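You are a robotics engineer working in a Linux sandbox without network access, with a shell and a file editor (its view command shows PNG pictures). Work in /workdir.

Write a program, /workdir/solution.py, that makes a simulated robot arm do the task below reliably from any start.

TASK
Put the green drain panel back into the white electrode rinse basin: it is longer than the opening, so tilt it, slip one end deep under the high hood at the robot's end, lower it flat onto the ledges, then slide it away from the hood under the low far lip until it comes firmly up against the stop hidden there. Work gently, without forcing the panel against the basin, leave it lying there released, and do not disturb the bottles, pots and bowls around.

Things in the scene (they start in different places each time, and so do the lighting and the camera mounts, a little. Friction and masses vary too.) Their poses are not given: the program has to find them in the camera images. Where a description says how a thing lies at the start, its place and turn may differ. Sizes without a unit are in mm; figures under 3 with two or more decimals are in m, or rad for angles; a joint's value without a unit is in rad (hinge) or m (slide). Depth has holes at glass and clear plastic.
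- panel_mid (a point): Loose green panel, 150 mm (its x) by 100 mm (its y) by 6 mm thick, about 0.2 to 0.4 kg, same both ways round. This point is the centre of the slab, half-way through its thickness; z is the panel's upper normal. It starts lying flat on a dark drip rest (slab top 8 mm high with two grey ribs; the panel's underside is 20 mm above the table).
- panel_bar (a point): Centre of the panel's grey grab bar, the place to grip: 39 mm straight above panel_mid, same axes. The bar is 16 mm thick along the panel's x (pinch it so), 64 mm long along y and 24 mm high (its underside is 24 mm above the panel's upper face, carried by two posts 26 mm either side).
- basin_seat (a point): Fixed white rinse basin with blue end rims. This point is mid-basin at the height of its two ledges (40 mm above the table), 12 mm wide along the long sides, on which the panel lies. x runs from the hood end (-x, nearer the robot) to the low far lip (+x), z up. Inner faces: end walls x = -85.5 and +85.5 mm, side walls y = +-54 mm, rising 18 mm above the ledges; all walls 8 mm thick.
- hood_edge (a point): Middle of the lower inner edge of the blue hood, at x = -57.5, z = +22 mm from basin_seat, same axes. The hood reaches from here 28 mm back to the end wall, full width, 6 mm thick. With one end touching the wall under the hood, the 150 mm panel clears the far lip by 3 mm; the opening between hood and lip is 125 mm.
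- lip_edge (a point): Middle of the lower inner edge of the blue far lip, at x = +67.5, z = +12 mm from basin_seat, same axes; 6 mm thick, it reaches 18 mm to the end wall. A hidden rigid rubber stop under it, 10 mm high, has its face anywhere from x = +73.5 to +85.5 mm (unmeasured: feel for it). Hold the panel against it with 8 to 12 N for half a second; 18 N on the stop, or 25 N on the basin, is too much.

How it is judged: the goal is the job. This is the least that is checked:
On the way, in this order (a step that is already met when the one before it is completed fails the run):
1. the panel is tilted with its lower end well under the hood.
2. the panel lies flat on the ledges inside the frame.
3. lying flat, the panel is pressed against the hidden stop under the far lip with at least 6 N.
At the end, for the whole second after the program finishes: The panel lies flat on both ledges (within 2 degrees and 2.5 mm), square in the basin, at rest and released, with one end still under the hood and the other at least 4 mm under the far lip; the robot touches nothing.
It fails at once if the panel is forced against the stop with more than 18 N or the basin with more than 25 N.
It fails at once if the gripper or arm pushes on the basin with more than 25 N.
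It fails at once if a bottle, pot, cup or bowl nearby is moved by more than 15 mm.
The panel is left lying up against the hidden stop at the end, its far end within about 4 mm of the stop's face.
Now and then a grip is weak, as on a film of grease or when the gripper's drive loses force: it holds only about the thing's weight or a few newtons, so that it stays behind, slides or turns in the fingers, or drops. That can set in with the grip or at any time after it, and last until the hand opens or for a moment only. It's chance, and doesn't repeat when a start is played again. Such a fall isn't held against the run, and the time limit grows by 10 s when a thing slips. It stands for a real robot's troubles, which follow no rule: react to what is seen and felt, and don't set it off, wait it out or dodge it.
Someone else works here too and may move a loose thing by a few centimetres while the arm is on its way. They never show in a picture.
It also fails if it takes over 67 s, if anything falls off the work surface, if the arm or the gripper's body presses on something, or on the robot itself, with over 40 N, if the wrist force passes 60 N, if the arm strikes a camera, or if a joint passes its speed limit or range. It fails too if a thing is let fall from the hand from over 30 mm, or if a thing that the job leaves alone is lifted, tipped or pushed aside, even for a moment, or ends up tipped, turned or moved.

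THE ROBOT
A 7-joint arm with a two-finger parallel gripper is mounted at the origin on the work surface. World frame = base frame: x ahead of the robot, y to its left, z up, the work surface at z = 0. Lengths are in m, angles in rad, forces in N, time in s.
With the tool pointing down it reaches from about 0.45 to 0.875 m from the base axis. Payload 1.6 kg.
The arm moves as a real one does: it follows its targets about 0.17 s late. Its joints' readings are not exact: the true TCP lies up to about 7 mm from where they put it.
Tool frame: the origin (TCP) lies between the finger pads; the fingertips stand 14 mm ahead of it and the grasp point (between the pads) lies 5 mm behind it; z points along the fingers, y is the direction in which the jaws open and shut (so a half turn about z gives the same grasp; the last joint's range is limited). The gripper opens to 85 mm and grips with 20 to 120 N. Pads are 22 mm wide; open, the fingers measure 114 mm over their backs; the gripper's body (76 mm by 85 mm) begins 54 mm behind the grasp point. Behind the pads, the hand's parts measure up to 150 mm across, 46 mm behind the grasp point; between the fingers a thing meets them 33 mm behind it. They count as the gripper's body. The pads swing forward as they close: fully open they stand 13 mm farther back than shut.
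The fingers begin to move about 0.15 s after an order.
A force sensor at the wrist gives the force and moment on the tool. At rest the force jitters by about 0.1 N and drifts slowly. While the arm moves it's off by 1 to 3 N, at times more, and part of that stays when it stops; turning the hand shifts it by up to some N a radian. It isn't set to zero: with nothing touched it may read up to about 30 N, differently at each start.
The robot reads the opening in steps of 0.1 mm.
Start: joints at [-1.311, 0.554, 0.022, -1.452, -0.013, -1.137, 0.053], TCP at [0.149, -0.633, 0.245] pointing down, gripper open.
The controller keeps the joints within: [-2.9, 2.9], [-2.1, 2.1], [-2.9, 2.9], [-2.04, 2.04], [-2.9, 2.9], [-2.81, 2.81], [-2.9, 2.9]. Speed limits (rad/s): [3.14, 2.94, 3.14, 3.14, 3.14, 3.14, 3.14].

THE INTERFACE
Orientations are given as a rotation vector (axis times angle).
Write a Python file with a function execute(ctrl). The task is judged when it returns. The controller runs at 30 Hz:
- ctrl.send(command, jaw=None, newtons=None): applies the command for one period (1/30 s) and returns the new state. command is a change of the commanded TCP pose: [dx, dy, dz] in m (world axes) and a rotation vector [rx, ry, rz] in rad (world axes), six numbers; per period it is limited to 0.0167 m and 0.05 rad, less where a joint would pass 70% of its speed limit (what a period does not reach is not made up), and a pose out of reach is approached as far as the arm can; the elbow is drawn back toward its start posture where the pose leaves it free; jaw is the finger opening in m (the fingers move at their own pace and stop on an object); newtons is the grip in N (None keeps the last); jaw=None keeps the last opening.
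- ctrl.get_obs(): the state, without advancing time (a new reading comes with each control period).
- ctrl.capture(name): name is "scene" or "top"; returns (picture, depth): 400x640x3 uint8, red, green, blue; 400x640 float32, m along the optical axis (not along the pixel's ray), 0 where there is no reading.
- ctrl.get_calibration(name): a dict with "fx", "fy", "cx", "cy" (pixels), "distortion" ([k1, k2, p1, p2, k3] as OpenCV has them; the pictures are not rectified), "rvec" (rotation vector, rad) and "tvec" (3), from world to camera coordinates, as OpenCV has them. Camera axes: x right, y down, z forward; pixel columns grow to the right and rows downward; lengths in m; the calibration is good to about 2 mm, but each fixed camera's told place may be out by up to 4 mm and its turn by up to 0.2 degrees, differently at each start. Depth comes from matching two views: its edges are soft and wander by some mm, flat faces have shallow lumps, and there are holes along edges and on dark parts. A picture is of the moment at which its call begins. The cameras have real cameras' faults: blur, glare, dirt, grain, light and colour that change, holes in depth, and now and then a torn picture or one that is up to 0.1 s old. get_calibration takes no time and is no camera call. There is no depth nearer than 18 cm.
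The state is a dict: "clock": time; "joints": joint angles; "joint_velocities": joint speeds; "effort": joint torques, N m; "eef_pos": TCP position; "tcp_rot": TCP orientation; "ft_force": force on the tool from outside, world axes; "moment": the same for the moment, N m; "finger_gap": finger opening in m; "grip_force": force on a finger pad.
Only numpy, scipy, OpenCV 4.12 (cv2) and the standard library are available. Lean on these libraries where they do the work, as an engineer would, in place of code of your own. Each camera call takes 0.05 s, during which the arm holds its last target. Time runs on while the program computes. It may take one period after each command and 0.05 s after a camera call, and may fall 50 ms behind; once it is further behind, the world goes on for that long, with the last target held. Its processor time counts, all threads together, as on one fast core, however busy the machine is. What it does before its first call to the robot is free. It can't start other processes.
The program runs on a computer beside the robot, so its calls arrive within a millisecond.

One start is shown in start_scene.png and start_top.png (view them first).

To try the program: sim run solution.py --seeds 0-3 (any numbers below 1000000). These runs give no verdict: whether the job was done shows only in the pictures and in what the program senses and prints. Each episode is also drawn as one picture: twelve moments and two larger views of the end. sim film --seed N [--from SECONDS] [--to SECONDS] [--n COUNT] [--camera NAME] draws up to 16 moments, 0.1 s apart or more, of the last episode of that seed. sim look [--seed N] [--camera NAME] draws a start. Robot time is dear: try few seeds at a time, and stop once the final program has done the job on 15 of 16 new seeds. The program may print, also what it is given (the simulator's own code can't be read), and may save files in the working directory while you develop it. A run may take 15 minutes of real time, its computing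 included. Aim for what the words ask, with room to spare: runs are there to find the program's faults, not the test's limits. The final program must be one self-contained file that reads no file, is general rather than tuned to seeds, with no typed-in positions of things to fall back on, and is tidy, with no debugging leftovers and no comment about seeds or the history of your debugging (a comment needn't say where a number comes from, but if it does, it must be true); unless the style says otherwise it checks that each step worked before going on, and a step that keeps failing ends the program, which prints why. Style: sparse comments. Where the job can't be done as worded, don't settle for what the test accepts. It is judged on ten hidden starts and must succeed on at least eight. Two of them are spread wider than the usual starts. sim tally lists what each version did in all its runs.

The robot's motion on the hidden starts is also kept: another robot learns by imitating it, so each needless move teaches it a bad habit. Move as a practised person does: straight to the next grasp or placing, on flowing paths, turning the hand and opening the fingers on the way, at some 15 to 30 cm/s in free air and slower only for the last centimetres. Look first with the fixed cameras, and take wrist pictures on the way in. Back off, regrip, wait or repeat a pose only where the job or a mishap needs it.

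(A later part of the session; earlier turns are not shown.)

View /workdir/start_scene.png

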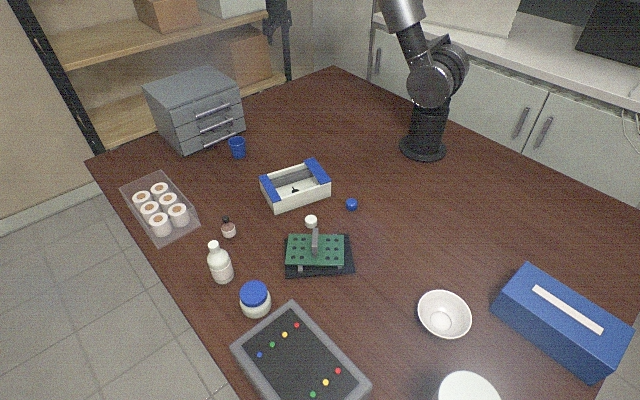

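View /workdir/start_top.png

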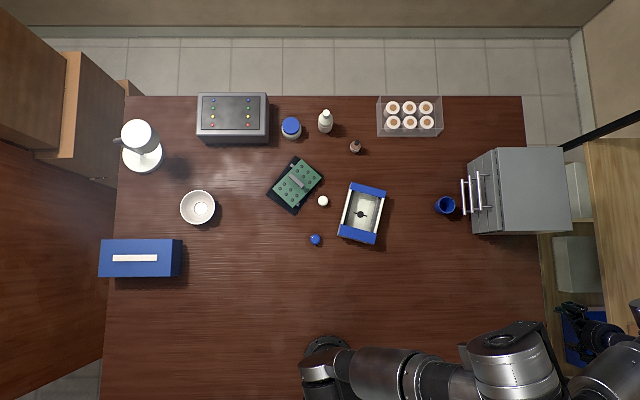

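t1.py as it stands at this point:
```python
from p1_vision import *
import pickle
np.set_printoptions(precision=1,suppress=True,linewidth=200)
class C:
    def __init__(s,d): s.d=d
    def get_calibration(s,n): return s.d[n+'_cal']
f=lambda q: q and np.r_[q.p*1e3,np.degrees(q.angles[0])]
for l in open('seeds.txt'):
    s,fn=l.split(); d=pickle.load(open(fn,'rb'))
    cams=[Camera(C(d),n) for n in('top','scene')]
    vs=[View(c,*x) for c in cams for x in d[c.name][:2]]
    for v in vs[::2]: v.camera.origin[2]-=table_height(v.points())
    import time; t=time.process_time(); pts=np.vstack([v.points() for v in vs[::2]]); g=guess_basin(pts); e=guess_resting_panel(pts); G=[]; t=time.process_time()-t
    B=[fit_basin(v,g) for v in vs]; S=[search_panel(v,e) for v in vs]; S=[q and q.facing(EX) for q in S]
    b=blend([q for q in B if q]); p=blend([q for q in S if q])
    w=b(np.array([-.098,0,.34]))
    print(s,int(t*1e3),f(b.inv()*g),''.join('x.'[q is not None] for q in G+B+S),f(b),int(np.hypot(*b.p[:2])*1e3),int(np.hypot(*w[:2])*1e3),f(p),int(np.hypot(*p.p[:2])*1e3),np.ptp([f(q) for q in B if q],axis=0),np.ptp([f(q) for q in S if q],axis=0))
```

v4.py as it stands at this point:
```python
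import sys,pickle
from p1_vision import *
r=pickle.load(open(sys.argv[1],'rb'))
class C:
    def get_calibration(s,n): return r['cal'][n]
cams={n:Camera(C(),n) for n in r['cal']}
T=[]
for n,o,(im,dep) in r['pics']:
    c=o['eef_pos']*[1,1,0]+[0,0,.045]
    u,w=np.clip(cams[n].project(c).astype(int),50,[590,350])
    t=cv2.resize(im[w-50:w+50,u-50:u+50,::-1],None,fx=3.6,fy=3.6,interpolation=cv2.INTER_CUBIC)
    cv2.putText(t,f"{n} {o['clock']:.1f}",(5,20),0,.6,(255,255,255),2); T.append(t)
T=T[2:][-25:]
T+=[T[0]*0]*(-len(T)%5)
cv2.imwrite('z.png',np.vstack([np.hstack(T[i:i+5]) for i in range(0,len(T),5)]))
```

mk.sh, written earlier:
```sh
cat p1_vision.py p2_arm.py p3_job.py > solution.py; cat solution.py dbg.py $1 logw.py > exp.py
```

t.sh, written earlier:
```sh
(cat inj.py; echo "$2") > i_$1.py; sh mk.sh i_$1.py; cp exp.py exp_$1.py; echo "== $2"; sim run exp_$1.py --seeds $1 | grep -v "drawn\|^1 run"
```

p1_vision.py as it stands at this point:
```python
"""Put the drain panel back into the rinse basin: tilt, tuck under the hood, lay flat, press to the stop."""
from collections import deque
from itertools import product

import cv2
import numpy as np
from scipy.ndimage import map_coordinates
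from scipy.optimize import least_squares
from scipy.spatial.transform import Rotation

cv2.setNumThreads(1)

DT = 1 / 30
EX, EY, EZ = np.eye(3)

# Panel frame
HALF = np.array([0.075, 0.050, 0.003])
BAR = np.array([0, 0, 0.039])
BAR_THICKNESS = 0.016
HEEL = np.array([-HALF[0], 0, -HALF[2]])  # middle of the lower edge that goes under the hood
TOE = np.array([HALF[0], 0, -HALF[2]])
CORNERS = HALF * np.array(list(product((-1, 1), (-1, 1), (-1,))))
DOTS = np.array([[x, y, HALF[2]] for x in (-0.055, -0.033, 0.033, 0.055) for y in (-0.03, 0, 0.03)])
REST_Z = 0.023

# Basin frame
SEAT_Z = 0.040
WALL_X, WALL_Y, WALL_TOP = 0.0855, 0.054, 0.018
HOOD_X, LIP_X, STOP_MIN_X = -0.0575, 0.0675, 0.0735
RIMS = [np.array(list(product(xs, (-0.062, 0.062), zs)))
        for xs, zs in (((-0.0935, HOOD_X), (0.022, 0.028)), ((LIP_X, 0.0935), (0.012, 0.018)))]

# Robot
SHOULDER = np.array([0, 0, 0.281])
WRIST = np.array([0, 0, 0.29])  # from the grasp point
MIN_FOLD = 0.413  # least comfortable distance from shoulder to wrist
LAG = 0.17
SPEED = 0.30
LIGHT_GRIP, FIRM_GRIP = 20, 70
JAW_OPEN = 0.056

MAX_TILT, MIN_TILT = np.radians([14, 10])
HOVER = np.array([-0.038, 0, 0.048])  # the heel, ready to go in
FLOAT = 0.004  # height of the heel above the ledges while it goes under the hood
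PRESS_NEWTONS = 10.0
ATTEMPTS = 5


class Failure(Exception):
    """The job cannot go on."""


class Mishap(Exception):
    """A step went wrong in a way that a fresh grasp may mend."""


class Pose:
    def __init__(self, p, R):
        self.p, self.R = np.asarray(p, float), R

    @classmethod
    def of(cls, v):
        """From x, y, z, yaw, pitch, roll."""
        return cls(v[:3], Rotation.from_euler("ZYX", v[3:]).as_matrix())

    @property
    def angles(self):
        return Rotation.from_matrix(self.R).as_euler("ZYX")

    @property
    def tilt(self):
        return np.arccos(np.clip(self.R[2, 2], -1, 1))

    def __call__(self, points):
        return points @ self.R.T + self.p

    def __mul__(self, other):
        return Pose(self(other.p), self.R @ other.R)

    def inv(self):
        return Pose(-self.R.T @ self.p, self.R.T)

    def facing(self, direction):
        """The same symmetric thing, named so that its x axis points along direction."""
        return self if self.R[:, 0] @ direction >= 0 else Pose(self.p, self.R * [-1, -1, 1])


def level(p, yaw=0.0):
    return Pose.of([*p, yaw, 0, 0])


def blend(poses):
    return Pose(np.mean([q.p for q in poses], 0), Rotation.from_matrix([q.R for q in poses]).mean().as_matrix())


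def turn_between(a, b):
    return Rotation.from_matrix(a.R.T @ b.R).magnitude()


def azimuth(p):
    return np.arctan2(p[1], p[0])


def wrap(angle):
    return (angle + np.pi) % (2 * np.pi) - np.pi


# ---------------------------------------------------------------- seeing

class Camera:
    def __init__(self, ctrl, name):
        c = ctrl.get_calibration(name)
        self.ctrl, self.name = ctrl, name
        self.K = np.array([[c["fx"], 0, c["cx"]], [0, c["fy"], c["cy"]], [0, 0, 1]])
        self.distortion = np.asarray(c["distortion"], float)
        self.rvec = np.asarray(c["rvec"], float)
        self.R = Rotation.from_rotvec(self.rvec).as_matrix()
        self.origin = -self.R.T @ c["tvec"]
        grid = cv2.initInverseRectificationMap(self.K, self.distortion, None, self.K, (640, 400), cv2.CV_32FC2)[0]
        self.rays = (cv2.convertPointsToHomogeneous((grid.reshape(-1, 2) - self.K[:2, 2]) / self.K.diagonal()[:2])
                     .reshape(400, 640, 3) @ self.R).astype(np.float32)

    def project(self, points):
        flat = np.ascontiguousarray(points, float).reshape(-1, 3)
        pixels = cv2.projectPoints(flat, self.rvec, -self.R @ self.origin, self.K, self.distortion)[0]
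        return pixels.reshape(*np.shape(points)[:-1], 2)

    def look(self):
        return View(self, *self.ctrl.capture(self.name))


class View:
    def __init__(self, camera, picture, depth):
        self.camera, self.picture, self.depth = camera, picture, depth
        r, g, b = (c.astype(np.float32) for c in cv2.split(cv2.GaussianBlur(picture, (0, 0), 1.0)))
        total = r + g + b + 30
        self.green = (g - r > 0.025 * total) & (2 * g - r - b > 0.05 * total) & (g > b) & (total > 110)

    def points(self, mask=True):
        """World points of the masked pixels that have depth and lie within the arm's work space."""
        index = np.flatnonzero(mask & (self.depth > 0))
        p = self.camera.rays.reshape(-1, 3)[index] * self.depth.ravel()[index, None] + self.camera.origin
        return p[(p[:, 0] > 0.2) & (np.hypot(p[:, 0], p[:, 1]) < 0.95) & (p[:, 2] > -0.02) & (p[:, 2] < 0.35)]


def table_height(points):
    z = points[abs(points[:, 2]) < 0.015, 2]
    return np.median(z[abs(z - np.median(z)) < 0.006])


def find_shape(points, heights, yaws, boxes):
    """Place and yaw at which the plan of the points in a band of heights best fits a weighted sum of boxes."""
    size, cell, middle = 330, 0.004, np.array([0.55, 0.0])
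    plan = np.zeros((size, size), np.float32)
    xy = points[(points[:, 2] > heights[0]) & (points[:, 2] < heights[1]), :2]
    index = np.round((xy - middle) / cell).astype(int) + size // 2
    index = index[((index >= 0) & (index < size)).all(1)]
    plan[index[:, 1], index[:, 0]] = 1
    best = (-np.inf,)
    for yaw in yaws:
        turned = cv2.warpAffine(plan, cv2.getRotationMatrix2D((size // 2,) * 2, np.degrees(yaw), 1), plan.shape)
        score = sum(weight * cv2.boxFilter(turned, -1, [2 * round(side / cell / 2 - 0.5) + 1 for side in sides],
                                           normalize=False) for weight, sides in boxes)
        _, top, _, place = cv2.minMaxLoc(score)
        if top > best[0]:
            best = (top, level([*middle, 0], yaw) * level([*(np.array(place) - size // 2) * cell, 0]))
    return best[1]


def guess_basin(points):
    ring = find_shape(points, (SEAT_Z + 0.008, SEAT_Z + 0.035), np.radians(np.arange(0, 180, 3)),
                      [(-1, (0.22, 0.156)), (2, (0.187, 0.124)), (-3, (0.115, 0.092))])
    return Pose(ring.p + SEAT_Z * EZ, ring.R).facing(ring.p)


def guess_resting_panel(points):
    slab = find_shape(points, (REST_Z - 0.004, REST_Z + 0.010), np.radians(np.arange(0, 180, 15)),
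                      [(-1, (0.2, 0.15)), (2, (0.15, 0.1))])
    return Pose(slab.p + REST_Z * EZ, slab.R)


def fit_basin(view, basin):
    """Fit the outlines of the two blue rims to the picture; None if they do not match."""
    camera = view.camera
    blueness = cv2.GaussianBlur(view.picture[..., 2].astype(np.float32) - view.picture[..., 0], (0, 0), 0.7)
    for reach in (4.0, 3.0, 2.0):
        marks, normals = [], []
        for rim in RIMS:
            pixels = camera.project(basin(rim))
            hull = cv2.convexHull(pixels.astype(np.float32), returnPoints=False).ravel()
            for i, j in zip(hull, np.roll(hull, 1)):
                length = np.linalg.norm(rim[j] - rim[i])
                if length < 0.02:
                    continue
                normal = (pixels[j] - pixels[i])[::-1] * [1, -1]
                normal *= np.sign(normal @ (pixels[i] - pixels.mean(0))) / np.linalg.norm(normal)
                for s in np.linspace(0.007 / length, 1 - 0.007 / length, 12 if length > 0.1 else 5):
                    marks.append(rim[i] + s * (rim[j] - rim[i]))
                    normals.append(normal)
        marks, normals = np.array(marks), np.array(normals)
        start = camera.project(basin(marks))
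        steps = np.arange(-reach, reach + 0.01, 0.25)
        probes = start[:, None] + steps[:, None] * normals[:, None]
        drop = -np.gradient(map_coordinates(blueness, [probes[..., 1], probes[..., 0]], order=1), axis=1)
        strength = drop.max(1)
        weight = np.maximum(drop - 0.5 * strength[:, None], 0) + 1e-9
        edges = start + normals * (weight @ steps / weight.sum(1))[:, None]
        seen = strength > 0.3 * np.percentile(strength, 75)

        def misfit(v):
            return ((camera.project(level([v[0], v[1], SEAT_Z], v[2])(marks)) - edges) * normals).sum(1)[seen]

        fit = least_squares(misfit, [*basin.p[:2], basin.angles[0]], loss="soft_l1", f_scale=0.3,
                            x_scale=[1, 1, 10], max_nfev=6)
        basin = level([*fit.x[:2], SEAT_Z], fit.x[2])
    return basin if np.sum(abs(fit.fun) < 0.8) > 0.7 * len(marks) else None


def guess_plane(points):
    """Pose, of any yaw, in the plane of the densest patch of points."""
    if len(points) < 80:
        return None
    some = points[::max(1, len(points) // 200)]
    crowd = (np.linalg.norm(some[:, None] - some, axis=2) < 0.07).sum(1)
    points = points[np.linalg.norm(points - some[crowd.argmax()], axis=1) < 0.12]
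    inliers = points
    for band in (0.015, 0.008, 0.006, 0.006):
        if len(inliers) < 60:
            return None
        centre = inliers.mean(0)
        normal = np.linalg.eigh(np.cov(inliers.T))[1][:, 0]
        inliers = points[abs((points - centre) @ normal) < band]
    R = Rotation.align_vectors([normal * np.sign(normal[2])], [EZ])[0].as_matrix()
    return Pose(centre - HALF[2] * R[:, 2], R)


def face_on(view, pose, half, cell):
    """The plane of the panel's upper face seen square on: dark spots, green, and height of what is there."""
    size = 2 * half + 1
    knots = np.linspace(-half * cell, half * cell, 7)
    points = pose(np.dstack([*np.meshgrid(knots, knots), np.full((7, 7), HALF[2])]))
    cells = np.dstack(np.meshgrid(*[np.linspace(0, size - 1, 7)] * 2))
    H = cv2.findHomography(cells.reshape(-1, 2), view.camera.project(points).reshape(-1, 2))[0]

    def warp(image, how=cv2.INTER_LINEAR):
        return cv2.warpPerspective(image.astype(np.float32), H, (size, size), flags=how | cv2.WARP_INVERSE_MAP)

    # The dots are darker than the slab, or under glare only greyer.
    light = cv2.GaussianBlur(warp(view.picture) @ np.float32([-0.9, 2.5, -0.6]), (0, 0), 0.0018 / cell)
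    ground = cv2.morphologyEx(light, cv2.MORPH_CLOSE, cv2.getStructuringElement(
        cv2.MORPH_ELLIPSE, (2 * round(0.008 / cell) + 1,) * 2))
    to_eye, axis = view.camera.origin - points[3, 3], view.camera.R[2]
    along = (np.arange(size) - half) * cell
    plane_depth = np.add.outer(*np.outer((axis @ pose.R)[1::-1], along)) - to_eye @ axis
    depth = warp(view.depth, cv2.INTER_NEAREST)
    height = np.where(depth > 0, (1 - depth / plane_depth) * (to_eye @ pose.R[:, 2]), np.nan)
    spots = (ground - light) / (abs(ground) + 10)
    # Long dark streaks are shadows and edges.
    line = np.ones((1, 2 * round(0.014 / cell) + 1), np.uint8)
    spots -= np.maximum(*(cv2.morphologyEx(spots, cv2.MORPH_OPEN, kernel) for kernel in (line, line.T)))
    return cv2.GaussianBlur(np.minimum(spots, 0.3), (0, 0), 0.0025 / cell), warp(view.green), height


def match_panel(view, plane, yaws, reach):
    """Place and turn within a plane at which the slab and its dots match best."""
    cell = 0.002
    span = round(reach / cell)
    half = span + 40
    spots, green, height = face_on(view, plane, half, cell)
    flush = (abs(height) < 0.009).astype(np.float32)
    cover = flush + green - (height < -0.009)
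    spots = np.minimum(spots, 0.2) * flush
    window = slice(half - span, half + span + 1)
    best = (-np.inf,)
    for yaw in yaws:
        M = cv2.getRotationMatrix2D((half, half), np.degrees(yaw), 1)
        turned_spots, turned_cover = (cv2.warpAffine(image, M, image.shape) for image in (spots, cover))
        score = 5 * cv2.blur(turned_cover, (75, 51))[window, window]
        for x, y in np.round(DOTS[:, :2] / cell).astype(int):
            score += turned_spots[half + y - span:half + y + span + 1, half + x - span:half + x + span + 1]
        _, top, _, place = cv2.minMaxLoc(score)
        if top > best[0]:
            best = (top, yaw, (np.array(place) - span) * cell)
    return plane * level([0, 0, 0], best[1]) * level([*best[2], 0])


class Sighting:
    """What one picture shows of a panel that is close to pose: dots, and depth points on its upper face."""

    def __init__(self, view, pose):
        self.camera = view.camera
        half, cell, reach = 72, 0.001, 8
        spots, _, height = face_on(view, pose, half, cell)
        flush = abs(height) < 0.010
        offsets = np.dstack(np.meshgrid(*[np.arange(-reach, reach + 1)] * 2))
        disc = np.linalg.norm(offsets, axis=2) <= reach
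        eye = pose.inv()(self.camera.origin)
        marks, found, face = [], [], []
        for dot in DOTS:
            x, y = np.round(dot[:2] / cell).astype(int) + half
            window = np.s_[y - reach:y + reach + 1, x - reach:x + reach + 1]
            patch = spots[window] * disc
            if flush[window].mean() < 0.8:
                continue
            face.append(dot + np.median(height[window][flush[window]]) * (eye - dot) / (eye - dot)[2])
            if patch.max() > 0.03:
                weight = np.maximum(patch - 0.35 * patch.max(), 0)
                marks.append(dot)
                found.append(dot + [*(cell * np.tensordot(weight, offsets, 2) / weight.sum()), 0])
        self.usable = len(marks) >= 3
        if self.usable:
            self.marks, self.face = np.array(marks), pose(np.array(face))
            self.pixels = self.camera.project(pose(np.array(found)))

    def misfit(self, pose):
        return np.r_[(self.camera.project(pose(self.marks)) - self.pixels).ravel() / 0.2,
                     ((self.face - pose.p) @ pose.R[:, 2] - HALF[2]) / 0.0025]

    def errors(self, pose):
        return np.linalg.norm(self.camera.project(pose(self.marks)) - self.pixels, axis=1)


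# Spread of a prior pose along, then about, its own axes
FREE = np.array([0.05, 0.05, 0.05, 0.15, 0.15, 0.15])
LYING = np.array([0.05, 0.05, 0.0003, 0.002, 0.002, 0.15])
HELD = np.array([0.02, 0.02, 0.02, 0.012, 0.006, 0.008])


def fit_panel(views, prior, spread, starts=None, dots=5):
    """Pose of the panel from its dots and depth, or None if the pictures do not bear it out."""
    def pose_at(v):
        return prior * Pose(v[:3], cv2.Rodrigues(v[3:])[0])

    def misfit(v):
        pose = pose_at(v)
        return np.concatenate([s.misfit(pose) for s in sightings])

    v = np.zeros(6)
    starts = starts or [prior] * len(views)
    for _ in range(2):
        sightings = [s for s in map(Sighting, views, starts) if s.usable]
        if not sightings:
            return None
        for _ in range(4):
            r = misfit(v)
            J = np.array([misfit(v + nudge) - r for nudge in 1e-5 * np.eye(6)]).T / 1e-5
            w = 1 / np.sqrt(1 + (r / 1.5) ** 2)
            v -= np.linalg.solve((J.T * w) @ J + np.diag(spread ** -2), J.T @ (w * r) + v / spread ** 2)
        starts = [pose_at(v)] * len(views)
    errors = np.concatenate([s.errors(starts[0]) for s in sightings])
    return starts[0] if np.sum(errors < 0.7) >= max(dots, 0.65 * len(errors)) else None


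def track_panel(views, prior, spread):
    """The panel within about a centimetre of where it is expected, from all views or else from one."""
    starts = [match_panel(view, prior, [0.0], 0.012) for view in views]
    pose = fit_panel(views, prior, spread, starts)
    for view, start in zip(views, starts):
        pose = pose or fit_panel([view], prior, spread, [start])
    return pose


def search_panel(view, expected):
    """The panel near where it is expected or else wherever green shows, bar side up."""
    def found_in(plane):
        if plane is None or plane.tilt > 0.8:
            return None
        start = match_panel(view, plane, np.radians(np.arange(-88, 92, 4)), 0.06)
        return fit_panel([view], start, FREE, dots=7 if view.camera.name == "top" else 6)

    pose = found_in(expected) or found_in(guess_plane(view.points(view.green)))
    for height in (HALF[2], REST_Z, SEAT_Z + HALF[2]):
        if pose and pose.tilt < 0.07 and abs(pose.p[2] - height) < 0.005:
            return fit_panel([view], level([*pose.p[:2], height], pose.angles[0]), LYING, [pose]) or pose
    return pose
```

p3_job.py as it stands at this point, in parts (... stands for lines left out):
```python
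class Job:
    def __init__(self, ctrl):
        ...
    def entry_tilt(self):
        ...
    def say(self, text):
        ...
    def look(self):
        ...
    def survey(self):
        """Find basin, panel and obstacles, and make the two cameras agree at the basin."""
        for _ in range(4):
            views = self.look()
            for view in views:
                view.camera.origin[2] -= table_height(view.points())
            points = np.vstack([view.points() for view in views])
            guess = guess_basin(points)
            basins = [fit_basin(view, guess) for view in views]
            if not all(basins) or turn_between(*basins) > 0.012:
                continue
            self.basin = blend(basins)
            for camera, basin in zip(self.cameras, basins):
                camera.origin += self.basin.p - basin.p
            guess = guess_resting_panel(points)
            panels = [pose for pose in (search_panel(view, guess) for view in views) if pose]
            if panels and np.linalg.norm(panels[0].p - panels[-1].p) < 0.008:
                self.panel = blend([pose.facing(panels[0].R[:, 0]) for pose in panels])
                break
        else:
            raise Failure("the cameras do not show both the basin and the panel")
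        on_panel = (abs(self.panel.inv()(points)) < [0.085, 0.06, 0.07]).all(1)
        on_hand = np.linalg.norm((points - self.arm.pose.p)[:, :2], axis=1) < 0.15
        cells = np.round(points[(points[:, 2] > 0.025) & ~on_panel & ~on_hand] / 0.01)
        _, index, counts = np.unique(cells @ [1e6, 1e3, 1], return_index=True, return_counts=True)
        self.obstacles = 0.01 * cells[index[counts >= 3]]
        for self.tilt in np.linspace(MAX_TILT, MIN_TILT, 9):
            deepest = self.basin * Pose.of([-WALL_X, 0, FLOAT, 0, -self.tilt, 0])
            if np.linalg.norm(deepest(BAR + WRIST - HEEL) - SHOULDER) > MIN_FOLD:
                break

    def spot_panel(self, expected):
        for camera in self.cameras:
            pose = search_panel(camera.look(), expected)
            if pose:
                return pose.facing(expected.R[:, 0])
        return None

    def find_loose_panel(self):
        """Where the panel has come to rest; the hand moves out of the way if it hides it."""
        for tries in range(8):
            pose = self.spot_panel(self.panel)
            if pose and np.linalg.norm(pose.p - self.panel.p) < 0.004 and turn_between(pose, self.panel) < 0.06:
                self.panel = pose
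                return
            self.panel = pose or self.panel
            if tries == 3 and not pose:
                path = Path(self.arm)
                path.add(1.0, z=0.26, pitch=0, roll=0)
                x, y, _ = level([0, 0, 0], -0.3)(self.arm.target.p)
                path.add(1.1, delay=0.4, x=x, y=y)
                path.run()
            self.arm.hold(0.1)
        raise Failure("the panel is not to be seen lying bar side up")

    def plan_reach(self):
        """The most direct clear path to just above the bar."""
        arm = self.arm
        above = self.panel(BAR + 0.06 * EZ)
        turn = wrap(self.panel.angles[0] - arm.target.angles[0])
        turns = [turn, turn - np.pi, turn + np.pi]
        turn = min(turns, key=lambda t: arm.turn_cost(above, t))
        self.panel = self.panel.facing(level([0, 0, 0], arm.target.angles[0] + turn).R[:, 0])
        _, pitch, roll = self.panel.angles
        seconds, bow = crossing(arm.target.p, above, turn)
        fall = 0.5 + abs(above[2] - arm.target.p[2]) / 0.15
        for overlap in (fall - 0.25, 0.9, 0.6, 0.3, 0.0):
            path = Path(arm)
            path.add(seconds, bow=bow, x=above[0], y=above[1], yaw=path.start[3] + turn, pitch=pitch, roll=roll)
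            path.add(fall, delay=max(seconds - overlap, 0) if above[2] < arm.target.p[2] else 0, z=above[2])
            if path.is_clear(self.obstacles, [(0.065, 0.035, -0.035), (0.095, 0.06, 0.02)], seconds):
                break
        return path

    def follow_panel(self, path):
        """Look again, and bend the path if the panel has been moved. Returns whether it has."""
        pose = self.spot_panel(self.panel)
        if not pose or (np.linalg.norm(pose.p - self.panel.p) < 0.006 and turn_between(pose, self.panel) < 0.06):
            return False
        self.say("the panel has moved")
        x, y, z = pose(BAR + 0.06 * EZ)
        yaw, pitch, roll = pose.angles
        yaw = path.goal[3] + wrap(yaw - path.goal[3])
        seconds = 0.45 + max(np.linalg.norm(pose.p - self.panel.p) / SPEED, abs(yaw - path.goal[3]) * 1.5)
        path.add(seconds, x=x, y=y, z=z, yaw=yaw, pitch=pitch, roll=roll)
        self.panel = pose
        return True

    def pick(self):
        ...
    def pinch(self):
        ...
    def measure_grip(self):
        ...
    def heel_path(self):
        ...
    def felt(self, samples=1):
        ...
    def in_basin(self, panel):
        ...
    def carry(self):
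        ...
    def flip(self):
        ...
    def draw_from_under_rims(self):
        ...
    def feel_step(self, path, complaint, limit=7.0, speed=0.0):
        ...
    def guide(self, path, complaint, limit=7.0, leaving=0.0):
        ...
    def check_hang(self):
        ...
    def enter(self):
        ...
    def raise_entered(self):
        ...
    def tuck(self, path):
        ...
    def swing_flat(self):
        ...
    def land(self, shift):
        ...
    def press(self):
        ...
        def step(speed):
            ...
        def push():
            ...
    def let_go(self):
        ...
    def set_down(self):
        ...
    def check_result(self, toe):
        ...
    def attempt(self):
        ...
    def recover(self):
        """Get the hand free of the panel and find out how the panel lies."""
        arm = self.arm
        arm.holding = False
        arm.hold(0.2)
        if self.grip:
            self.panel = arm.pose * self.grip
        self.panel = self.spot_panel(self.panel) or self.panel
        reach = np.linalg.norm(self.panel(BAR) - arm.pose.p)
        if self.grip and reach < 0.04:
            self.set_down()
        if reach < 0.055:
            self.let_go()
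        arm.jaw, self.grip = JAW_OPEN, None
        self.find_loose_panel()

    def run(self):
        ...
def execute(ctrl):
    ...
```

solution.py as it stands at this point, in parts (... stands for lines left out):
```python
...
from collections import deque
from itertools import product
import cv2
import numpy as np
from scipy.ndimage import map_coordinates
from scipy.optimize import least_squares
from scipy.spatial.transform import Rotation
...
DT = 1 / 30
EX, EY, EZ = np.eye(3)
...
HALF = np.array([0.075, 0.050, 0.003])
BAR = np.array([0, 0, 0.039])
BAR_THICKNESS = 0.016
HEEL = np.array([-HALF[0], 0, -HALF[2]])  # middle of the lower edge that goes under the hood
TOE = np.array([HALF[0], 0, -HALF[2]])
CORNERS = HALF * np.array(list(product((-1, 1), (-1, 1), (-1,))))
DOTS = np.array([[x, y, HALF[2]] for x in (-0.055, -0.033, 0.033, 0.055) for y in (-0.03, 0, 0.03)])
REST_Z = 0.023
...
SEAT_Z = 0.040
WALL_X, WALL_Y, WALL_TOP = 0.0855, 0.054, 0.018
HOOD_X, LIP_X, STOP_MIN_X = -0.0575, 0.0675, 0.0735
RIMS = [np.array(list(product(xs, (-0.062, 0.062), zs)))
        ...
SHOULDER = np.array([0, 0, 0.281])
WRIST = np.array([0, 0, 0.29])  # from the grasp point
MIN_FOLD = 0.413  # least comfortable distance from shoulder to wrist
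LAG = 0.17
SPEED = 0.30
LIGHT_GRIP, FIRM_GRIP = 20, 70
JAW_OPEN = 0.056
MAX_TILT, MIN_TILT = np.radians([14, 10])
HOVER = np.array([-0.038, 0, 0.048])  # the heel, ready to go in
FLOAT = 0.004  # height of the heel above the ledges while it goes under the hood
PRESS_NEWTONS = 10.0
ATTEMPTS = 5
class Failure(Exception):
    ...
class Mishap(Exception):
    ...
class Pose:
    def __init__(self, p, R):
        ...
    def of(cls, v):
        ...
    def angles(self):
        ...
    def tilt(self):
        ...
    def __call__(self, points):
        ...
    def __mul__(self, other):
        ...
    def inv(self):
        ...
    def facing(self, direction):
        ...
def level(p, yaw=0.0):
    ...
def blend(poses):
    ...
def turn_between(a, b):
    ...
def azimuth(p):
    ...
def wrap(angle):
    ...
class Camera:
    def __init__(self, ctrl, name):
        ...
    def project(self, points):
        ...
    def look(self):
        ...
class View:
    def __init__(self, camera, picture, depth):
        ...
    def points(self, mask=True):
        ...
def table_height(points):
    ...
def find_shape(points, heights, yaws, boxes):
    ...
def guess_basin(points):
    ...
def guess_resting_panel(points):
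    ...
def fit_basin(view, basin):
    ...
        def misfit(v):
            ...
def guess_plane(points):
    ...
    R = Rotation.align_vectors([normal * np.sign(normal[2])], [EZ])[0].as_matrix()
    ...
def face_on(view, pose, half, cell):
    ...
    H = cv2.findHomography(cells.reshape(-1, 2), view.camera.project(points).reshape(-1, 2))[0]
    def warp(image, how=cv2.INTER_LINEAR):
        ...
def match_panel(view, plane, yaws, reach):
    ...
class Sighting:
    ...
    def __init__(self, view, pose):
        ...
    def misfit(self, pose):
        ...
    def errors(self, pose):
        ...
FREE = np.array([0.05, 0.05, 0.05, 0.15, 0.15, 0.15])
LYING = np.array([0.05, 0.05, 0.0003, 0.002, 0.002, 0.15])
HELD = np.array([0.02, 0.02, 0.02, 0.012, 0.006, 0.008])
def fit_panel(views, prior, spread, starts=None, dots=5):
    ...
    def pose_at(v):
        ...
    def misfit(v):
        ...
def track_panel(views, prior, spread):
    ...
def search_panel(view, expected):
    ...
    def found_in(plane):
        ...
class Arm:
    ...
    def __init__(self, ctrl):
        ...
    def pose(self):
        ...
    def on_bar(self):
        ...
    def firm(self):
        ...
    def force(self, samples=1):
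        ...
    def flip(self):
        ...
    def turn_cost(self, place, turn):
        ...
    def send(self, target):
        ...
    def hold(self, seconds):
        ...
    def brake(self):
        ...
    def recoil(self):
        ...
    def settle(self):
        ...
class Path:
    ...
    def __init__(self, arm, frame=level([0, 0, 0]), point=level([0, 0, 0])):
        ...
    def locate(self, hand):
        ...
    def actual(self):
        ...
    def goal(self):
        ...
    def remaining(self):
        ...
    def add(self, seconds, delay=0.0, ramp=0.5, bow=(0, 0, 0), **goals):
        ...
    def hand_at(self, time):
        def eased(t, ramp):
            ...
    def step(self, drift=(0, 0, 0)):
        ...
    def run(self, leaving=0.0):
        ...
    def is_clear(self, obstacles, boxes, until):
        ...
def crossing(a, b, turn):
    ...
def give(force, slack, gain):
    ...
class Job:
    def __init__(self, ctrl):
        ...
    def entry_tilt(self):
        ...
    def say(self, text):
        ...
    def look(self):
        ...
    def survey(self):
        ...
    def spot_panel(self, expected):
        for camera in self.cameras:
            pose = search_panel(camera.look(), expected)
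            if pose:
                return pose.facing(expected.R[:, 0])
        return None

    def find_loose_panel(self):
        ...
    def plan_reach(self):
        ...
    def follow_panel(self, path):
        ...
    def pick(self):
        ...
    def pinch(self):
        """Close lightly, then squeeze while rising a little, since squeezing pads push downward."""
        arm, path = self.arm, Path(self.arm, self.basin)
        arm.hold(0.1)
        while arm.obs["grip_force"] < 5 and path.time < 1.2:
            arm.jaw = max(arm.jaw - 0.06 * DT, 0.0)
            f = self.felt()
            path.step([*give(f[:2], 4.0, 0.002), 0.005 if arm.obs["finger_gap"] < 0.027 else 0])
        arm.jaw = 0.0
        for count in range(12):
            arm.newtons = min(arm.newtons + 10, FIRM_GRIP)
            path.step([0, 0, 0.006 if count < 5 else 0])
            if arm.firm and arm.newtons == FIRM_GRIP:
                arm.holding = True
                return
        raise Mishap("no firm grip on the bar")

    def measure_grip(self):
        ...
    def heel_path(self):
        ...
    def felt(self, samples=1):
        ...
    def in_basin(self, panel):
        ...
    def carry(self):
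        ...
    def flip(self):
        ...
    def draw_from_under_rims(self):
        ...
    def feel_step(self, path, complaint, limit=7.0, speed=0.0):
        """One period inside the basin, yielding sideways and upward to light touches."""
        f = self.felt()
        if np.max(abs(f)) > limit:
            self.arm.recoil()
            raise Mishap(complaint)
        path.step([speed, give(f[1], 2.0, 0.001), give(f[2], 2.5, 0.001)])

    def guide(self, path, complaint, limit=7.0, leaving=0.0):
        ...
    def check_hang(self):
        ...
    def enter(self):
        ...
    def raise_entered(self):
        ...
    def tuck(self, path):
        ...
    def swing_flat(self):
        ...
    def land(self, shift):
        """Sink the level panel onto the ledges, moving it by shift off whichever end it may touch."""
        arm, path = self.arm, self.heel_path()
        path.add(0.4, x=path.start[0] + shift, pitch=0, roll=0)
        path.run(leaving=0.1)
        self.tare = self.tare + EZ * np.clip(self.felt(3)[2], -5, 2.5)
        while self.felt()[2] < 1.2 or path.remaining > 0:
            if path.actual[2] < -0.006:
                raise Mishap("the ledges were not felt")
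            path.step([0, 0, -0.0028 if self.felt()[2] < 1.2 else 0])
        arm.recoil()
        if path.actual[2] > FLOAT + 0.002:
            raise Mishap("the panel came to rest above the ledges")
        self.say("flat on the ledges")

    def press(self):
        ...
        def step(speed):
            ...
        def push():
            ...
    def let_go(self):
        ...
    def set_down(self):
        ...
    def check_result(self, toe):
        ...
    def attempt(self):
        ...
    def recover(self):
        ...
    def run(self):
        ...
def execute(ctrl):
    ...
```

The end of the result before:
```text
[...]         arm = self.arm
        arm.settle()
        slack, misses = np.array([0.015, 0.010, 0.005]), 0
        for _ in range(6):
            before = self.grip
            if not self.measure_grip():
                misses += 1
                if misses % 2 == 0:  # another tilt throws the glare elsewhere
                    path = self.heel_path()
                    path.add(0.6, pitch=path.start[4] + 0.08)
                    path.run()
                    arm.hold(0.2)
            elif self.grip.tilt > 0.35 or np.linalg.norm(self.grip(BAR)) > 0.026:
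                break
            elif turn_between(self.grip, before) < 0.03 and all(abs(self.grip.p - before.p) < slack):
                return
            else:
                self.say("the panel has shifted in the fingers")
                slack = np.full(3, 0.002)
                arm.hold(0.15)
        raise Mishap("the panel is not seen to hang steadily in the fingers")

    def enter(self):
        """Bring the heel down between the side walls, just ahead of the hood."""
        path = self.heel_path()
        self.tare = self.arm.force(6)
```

```bash
cd /workdir; python3 - <<'E'
def sub(s,a,b):
    assert a in s,a
    return s.replace(a,b)
s=open('p1_vision.py').read()
a=s.index("        for _ in range(4):\n            r = misfit(v)"); b=s.index("        starts = [pose_at(v)]")
s=s[:a]+'''        v = least_squares(misfit, v, loss="soft_l1", f_scale=1.5, x_scale=[1, 1, 1, 15, 15, 15], max_nfev=7).x
'''+s[b:]
s=sub(s,"np.concatenate([s.misfit(pose) for s in sightings])","np.concatenate([s.misfit(pose) for s in sightings] + [v / spread])")
s=sub(s,'''def search_panel(view, expected):
    """The panel near where it is expected or else wherever green shows, bar side up."""''','''def search_panel(view, *expected):
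    """The panel near one of the expected poses or else wherever green shows, bar side up."""''')
s=sub(s,'''dots=7 if view.camera.name == "top" else 6)

    pose = found_in(expected) or found_in(''','''dots=7 if view.camera.name == "top" else 6)

    pose = next(filter(None, map(found_in, expected)), None) or found_in(''')
s=sub(s,"> 0.7 * len(marks)","> 0.6 * len(marks)")
open('p1_vision.py','w').write(s)
s=open('p3_job.py').read()
s=sub(s,"> 0.012:\n                continue","> 0.02:\n                continue")
s=sub(s,'''    def spot_panel(self, expected):
        for camera in self.cameras:
            pose = search_panel(camera.look(), expected)''','''    def spot_panel(self, expected, *elsewhere):
        for camera in self.cameras:
            pose = search_panel(camera.look(), expected, *elsewhere)''')
s=sub(s,'''    def find_loose_panel(self):''','''    def find_loose_panel(self, elsewhere):''')
s=sub(s,'''            pose = self.spot_panel(self.panel)
            if pose and np''','''            pose = self.spot_panel(self.panel, *elsewhere)
            if pose and np''')
s=sub(s,'''        if self.grip:
            self.panel = arm.pose * self.grip
        self.panel = self.spot_panel(self.panel) or self.panel
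''','''        elsewhere = [self.panel, self.basin * Pose.of([0, 0, 0.012, 0, -0.13, 0]),
                     self.basin * level([0, 0, WALL_TOP + HALF[2]]), self.basin * level([0, 0, HALF[2]])]
        if self.grip:
            self.panel = arm.pose * self.grip
        self.panel = self.spot_panel(self.panel, *elsewhere) or self.panel
''')
s=sub(s,"self.find_loose_panel()","self.find_loose_panel(elsewhere)")
s=sub(s,'''        for overlap in (fall - 0.25, 0.9, 0.6, 0.3, 0.0):
            path = Path(arm)
            path.add(seconds, bow=bow, x=above[0], y=above[1], yaw=path.start[3] + turn, pitch=pitch, roll=roll)
            path.add(fall, delay=max(seconds - overlap, 0) if above[2] < arm.target.p[2] else 0, z=above[2])
''','''        rising = above[2] > arm.target.p[2] + 0.01
        for overlap in (fall - 0.25, 0.9, 0.6, 0.3, 0.0):
            path = Path(arm)
            path.add(seconds, delay=fall / 2 if rising else 0, bow=bow,
                     x=above[0], y=above[1], yaw=path.start[3] + turn, pitch=pitch, roll=roll)
            path.add(fall, delay=0 if rising else max(seconds - overlap, 0), z=above[2])
''')
s=sub(s,"for self.tilt in np.linspace(MAX_TILT, MIN_TILT, 9):","for self.tilt in np.linspace(MAX_TILT, MIN_TILT, 9):  # less tilt only where the elbow would fold too far")
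open('p3_job.py','w').write(s)
E
export OMP_NUM_THREADS=1; python3 t1.py | grep -c ' \.\.\.\.\.\.\.\. '; python3 bench.py "[(1.5,0,0,0)]"; sh t.sh 29 "_inject('carry',0.0,'drop')"; sh t.sh 20 "_inject('swing_flat',0.5,'drop')"
```

```text
40
94
(1.5, 0, 0, 0) held 35 [1.   1.   0.06 1.   0.21 0.5  0.42 0.42] [3.75 0.54 2.4 ]
(1.5, 0, 0, 0) hover 32 [0.94 0.94 0.31 1.   0.15 0.54 0.49 1.63] [ 1.58  0.95 17.47]
(1.5, 0, 0, 0) end 27 [0.96 0.93 0.37 0.78 0.24 1.11 1.01 0.59] [3.17 3.45 2.76]
== _inject('carry',0.0,'drop')
seed 29: ran (22.9 s, 0.25 s of it while the program computed)
  peaks (forces smoothed over 0.04 s; joint_speed as a share of its limit): {'wrist_N': 12.57, 'joint_speed': 0.39}
  printed:
    /workdir/data/r_151118.pkl
      basin [443.5 292.5  -8.1] panel [ 379.3 -222.4   -3.2] tilt 14.0 0.35
      [pick 4.1] F [-3.  -1.7 -1.3] [1.8 1.9 3.3] grip [ -2.8   0.3 -41.7   0.2   0.2  -0.1] q [-0.5 -2.   0.7]
      4.8 s  the bar slipped in the fingers
      [pick 7.5] F [-0.8 -0.8 -0.9] [ 1.9  1.1 13.9] grip [  2.8  -0.9 -41.6   0.1  -0.1   0.1] q [-0.5 -2.   0.6]
      [check_hang 10.5] F [-0.3 -1.7  0. ] [0.4 0.  0.7] grip [ -1.1   3.3 -40.3   0.3  -0.1   0.3] q [-0.8 -1.8  1.9]
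      [enter 12.1] F [-0.5 -0.4 -0.2] [0.4 0.4 0.5] heel [-45.6  -0.4  10.4  -0.1 -14.   -0. ]
     14.2 s  heel at the end wall
      [tuck 14.2] F [-0.3 -0.9 -1.1] [4.2 0.3 0.1] heel [-84.3  -0.3   3.7  -0.  -14.1   0. ]
      [swing_flat 15.7] F [-2.8 -0.3 -0.4] [1.5 1.2 2.2] heel [-85.8  -0.8   2.7  -0.1  -0.3  -0.1]
     17.3 s  flat on the ledges
      [land 17.3] F [-1.5 -0.5 -0.8] [1.  0.2 2.2] heel [-84.1  -0.4   0.3  -0.1   0.   -0. ]
     20.2 s  held against the stop with 9.9 N
      [press 20.4] F [-10.7  -2.8  -1.1] [0.2 0.4 7.7] heel [-74.9  -0.7   0.3  -0.   -0.1  -0.2]
     21.5 s  done: far end 6.6 mm under the lip
      [check_result 21.5] F [0. 0. 0.] [0. 0. 0.] [-0.8 -1.   2.3 -0.5  0.5  0.2]
== _inject('swing_flat',0.5,'drop')
seed 20: ran (23.42 s, 0.44 s of it while the program computed)
  peaks (forces smoothed over 0.04 s; joint_speed as a share of its limit): {'wrist_N': 13.32, 'joint_speed': 0.3}
  printed:
    /workdir/data/r_175873.pkl
      basin [ 480.5 -209.3    0.7] panel [488.5  82.8 171.3] tilt 14.0 0.3333
      [pick 5.3] F [-1.9 -1.3 -3.7] [1.8 2.  1.7] grip [ -2.4  -0.1 -40.7  -0.5  -0.1  -0.5] q [-0.  -2.   1.9]
      [check_hang 7.5] F [-1.1  0.  -0.6] [0.  1.  0.1] grip [  5.5   0.9 -40.9  -0.5   0.1   0.2] q [-0. -2.  1.]
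      [enter 9.1] F [-0.5 -0.5 -0.4] [0.3 0.8 0.7] heel [-45.5  -0.6  10.4  -0.1 -14.    0. ]
     11.0 s  heel at the end wall
      [tuck 11.0] F [-0.1 -0.1 -0.6] [5.7 2.3 0.6] heel [-83.5  -0.5   3.3  -0.1 -14.1  -0. ]
      [swing_flat 11.9] F [-3.5 -3.6 -1.1] [2.  0.  3.2] heel [-83.   -1.2   3.2  -0.   -6.8  -0.1]
     11.9 s  the bar slipped in the fingers
      [set_down 12.1] F [0. 0. 0.] [0. 0. 0.] heel [-83.9  -0.7   2.7   0.   -4.5  -0. ]
      [pick 15.8] F [-3.4 -0.6 -3.7] [0.9 2.7 2.3] grip [  7.7   0.9 -36.8   0.    0.3  -0.3] q [-0.4 -1.9  0.8]
     16.4 s  flat on the ledges
      [land 16.4] F [-0.5  0.  -2.7] [1.5 3.8 2.5] heel [-79.2  -4.4   4.1   2.3   0.1  -0.1]
     20.1 s  held against the stop with 9.6 N
      [press 20.4] F [-10.4  -5.3  -2.6] [0.6 1.1 8.1] heel [-62.3  -3.6   4.    2.3  -0.1   0.2]
     21.4 s  done by feel; the cameras could not confirm it
      [check_result 21.4] F [0. 0. 0.] [0. 0. 0.] [-5.5 -0.8  5.6  2.3  0.1 -1.9]
```

```bash
cd /workdir; python3 v4.py data/r_175873.pkl; python3 -c "
import cv2;a=cv2.imread('z.png');cv2.imwrite('z.png',a[:,:][:1800])"
```

View /workdir/z.png

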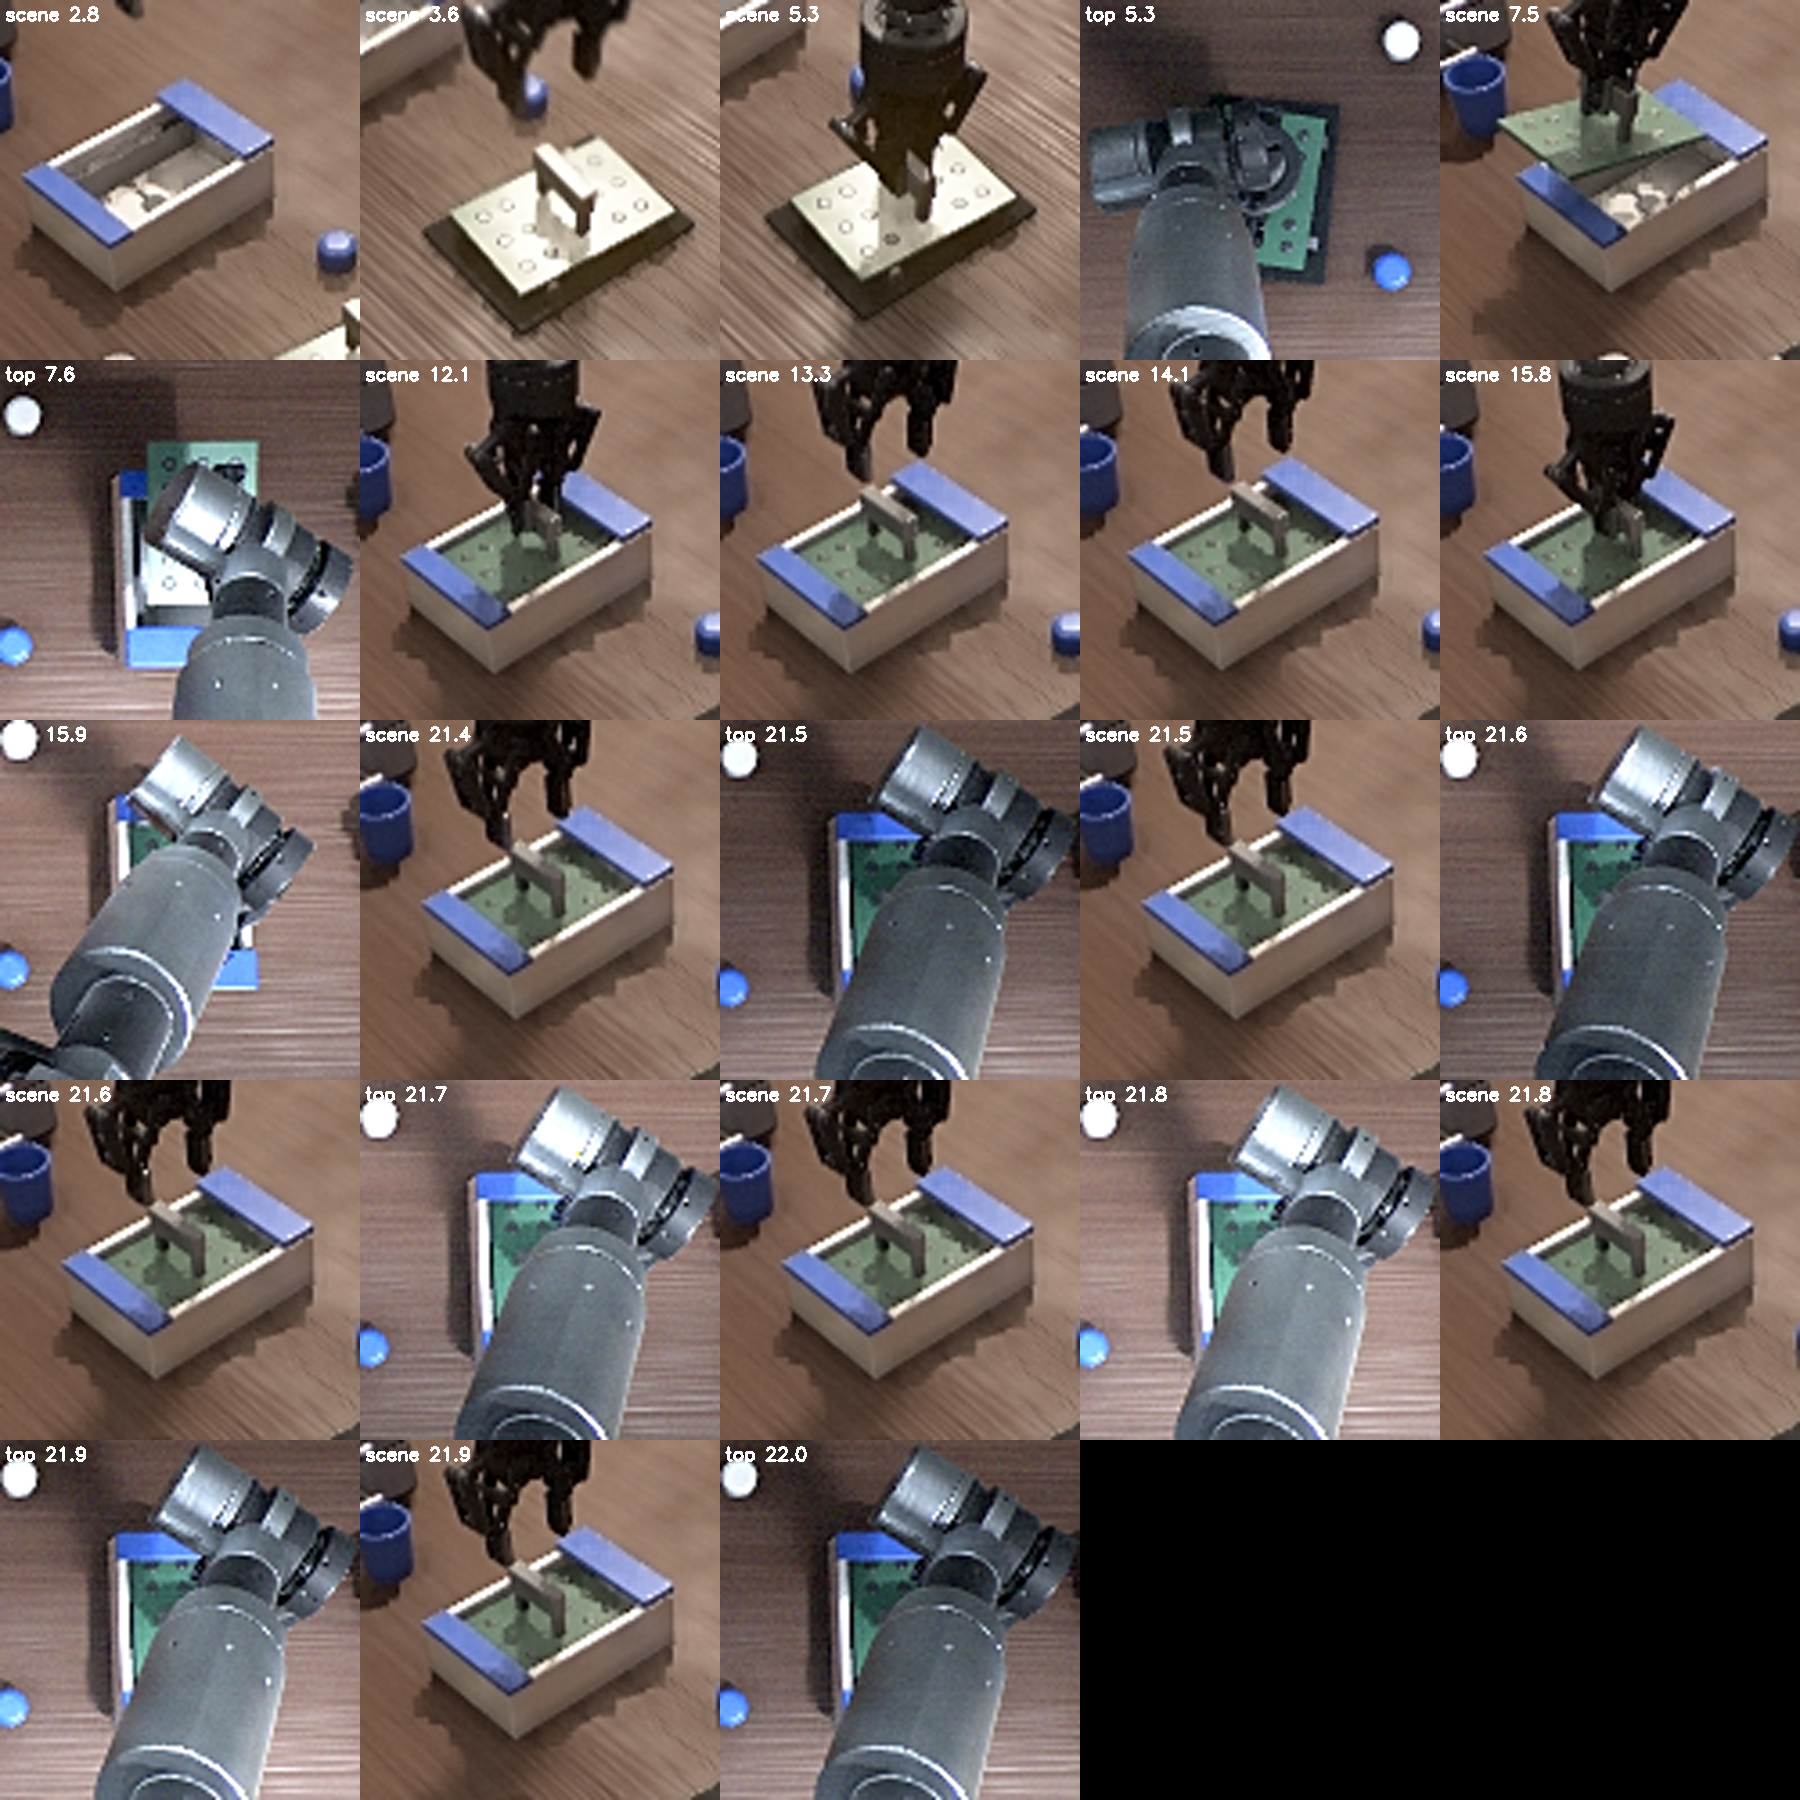

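```bash
cd /workdir; python3 - <<'E'
def sub(s,a,b):
    assert a in s,a
    return s.replace(a,b)
s=open('p3_job.py').read()
s=sub(s,"x=path.start[0] + shift, pitch=0, roll=0)","x=path.start[0] + shift, yaw=0, pitch=0, roll=0)")
s=sub(s,'''            path.step([0, 0, -0.0028 if self.felt()[2] < 1.2 else 0])''','''            f = self.felt()
            path.step([0, give(f[1], 2.0, 0.001), -0.0028 if f[2] < 1.2 else 0])''')
s=sub(s,'''            if pose:
                return pose.facing(expected.R[:, 0])
''','''            if pose and self.in_basin(pose.facing(self.basin.R[:, 0])) == "seated":  # the side walls keep it square
                pose = self.basin * level([self.basin.inv()(pose.p)[0], 0, HALF[2]])
            if pose:
                return pose.facing(expected.R[:, 0])
''')
open('p3_job.py','w').write(s)
E
sh mk.sh; awk 'length>120' solution.py; sim run solution.py --seeds 1000-1007 | grep -v "drawn"
```

```text
seed 1000: ran (22.51 s, 0.31 s of it while the program computed)
  peaks (forces smoothed over 0.04 s; joint_speed as a share of its limit): {'wrist_N': 12.77, 'joint_speed': 0.17}
  printed:
     13.2 s  heel at the end wall
     16.8 s  flat on the ledges
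     19.8 s  held against the stop with 10.1 N
     21.1 s  done: far end 6.1 mm under the lip
seed 1001: ran (2.13 s, 0.43 s of it while the program computed)
  peaks (forces smoothed over 0.04 s; joint_speed as a share of its limit): {'wrist_N': 0.02, 'joint_speed': 0.0}
  printed:
    Stopped: the cameras do not show both the basin and the panel
seed 1002: ran (20.19 s, 0.29 s of it while the program computed)
  peaks (forces smoothed over 0.04 s; joint_speed as a share of its limit): {'wrist_N': 11.87, 'joint_speed': 0.37}
  printed:
     11.3 s  heel at the end wall
     14.5 s  flat on the ledges
     17.5 s  held against the stop with 10.0 N
     18.8 s  done: far end 7.0 mm under the lip
seed 1003: ran (19.89 s, 0.29 s of it while the program computed)
  peaks (forces smoothed over 0.04 s; joint_speed as a share of its limit): {'wrist_N': 10.72, 'joint_speed': 0.3}
  printed:
     11.2 s  heel at the end wall
     14.4 s  flat on the ledges
     17.2 s  held against the stop with 10.0 N
     18.5 s  done: far end 7.2 mm under the lip
seed 1004: ran (19.97 s, 0.24 s of it while the program computed)
  peaks (forces smoothed over 0.04 s; joint_speed as a share of its limit): {'wrist_N': 12.88, 'joint_speed': 0.23}
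  printed:
     10.9 s  heel at the end wall
     14.1 s  flat on the ledges
     17.2 s  held against the stop with 9.2 N
     18.6 s  done: far end 11.1 mm under the lip
seed 1005: ran (20.04 s, 0.31 s of it while the program computed)
  peaks (forces smoothed over 0.04 s; joint_speed as a share of its limit): {'wrist_N': 11.35, 'joint_speed': 0.24}
  printed:
     10.7 s  heel at the end wall
     13.8 s  flat on the ledges
     17.3 s  held against the stop with 9.9 N
     18.6 s  done: far end 11.8 mm under the lip
seed 1006: ran (22.17 s, 0.3 s of it while the program computed)
  peaks (forces smoothed over 0.04 s; joint_speed as a share of its limit): {'wrist_N': 12.84, 'joint_speed': 0.21}
  printed:
     12.3 s  heel at the end wall
     15.7 s  flat on the ledges
     19.4 s  held against the stop with 10.0 N
     20.8 s  done: far end 12.4 mm under the lip
seed 1007: ran (21.76 s, 0.29 s of it while the program computed)
  peaks (forces smoothed over 0.04 s; joint_speed as a share of its limit): {'wrist_N': 12.45, 'joint_speed': 0.24}
  printed:
     12.1 s  heel at the end wall
     15.5 s  flat on the ledges
     19.0 s  held against the stop with 10.3 N
     20.4 s  done: far end 12.4 mm under the lip
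8 run
```

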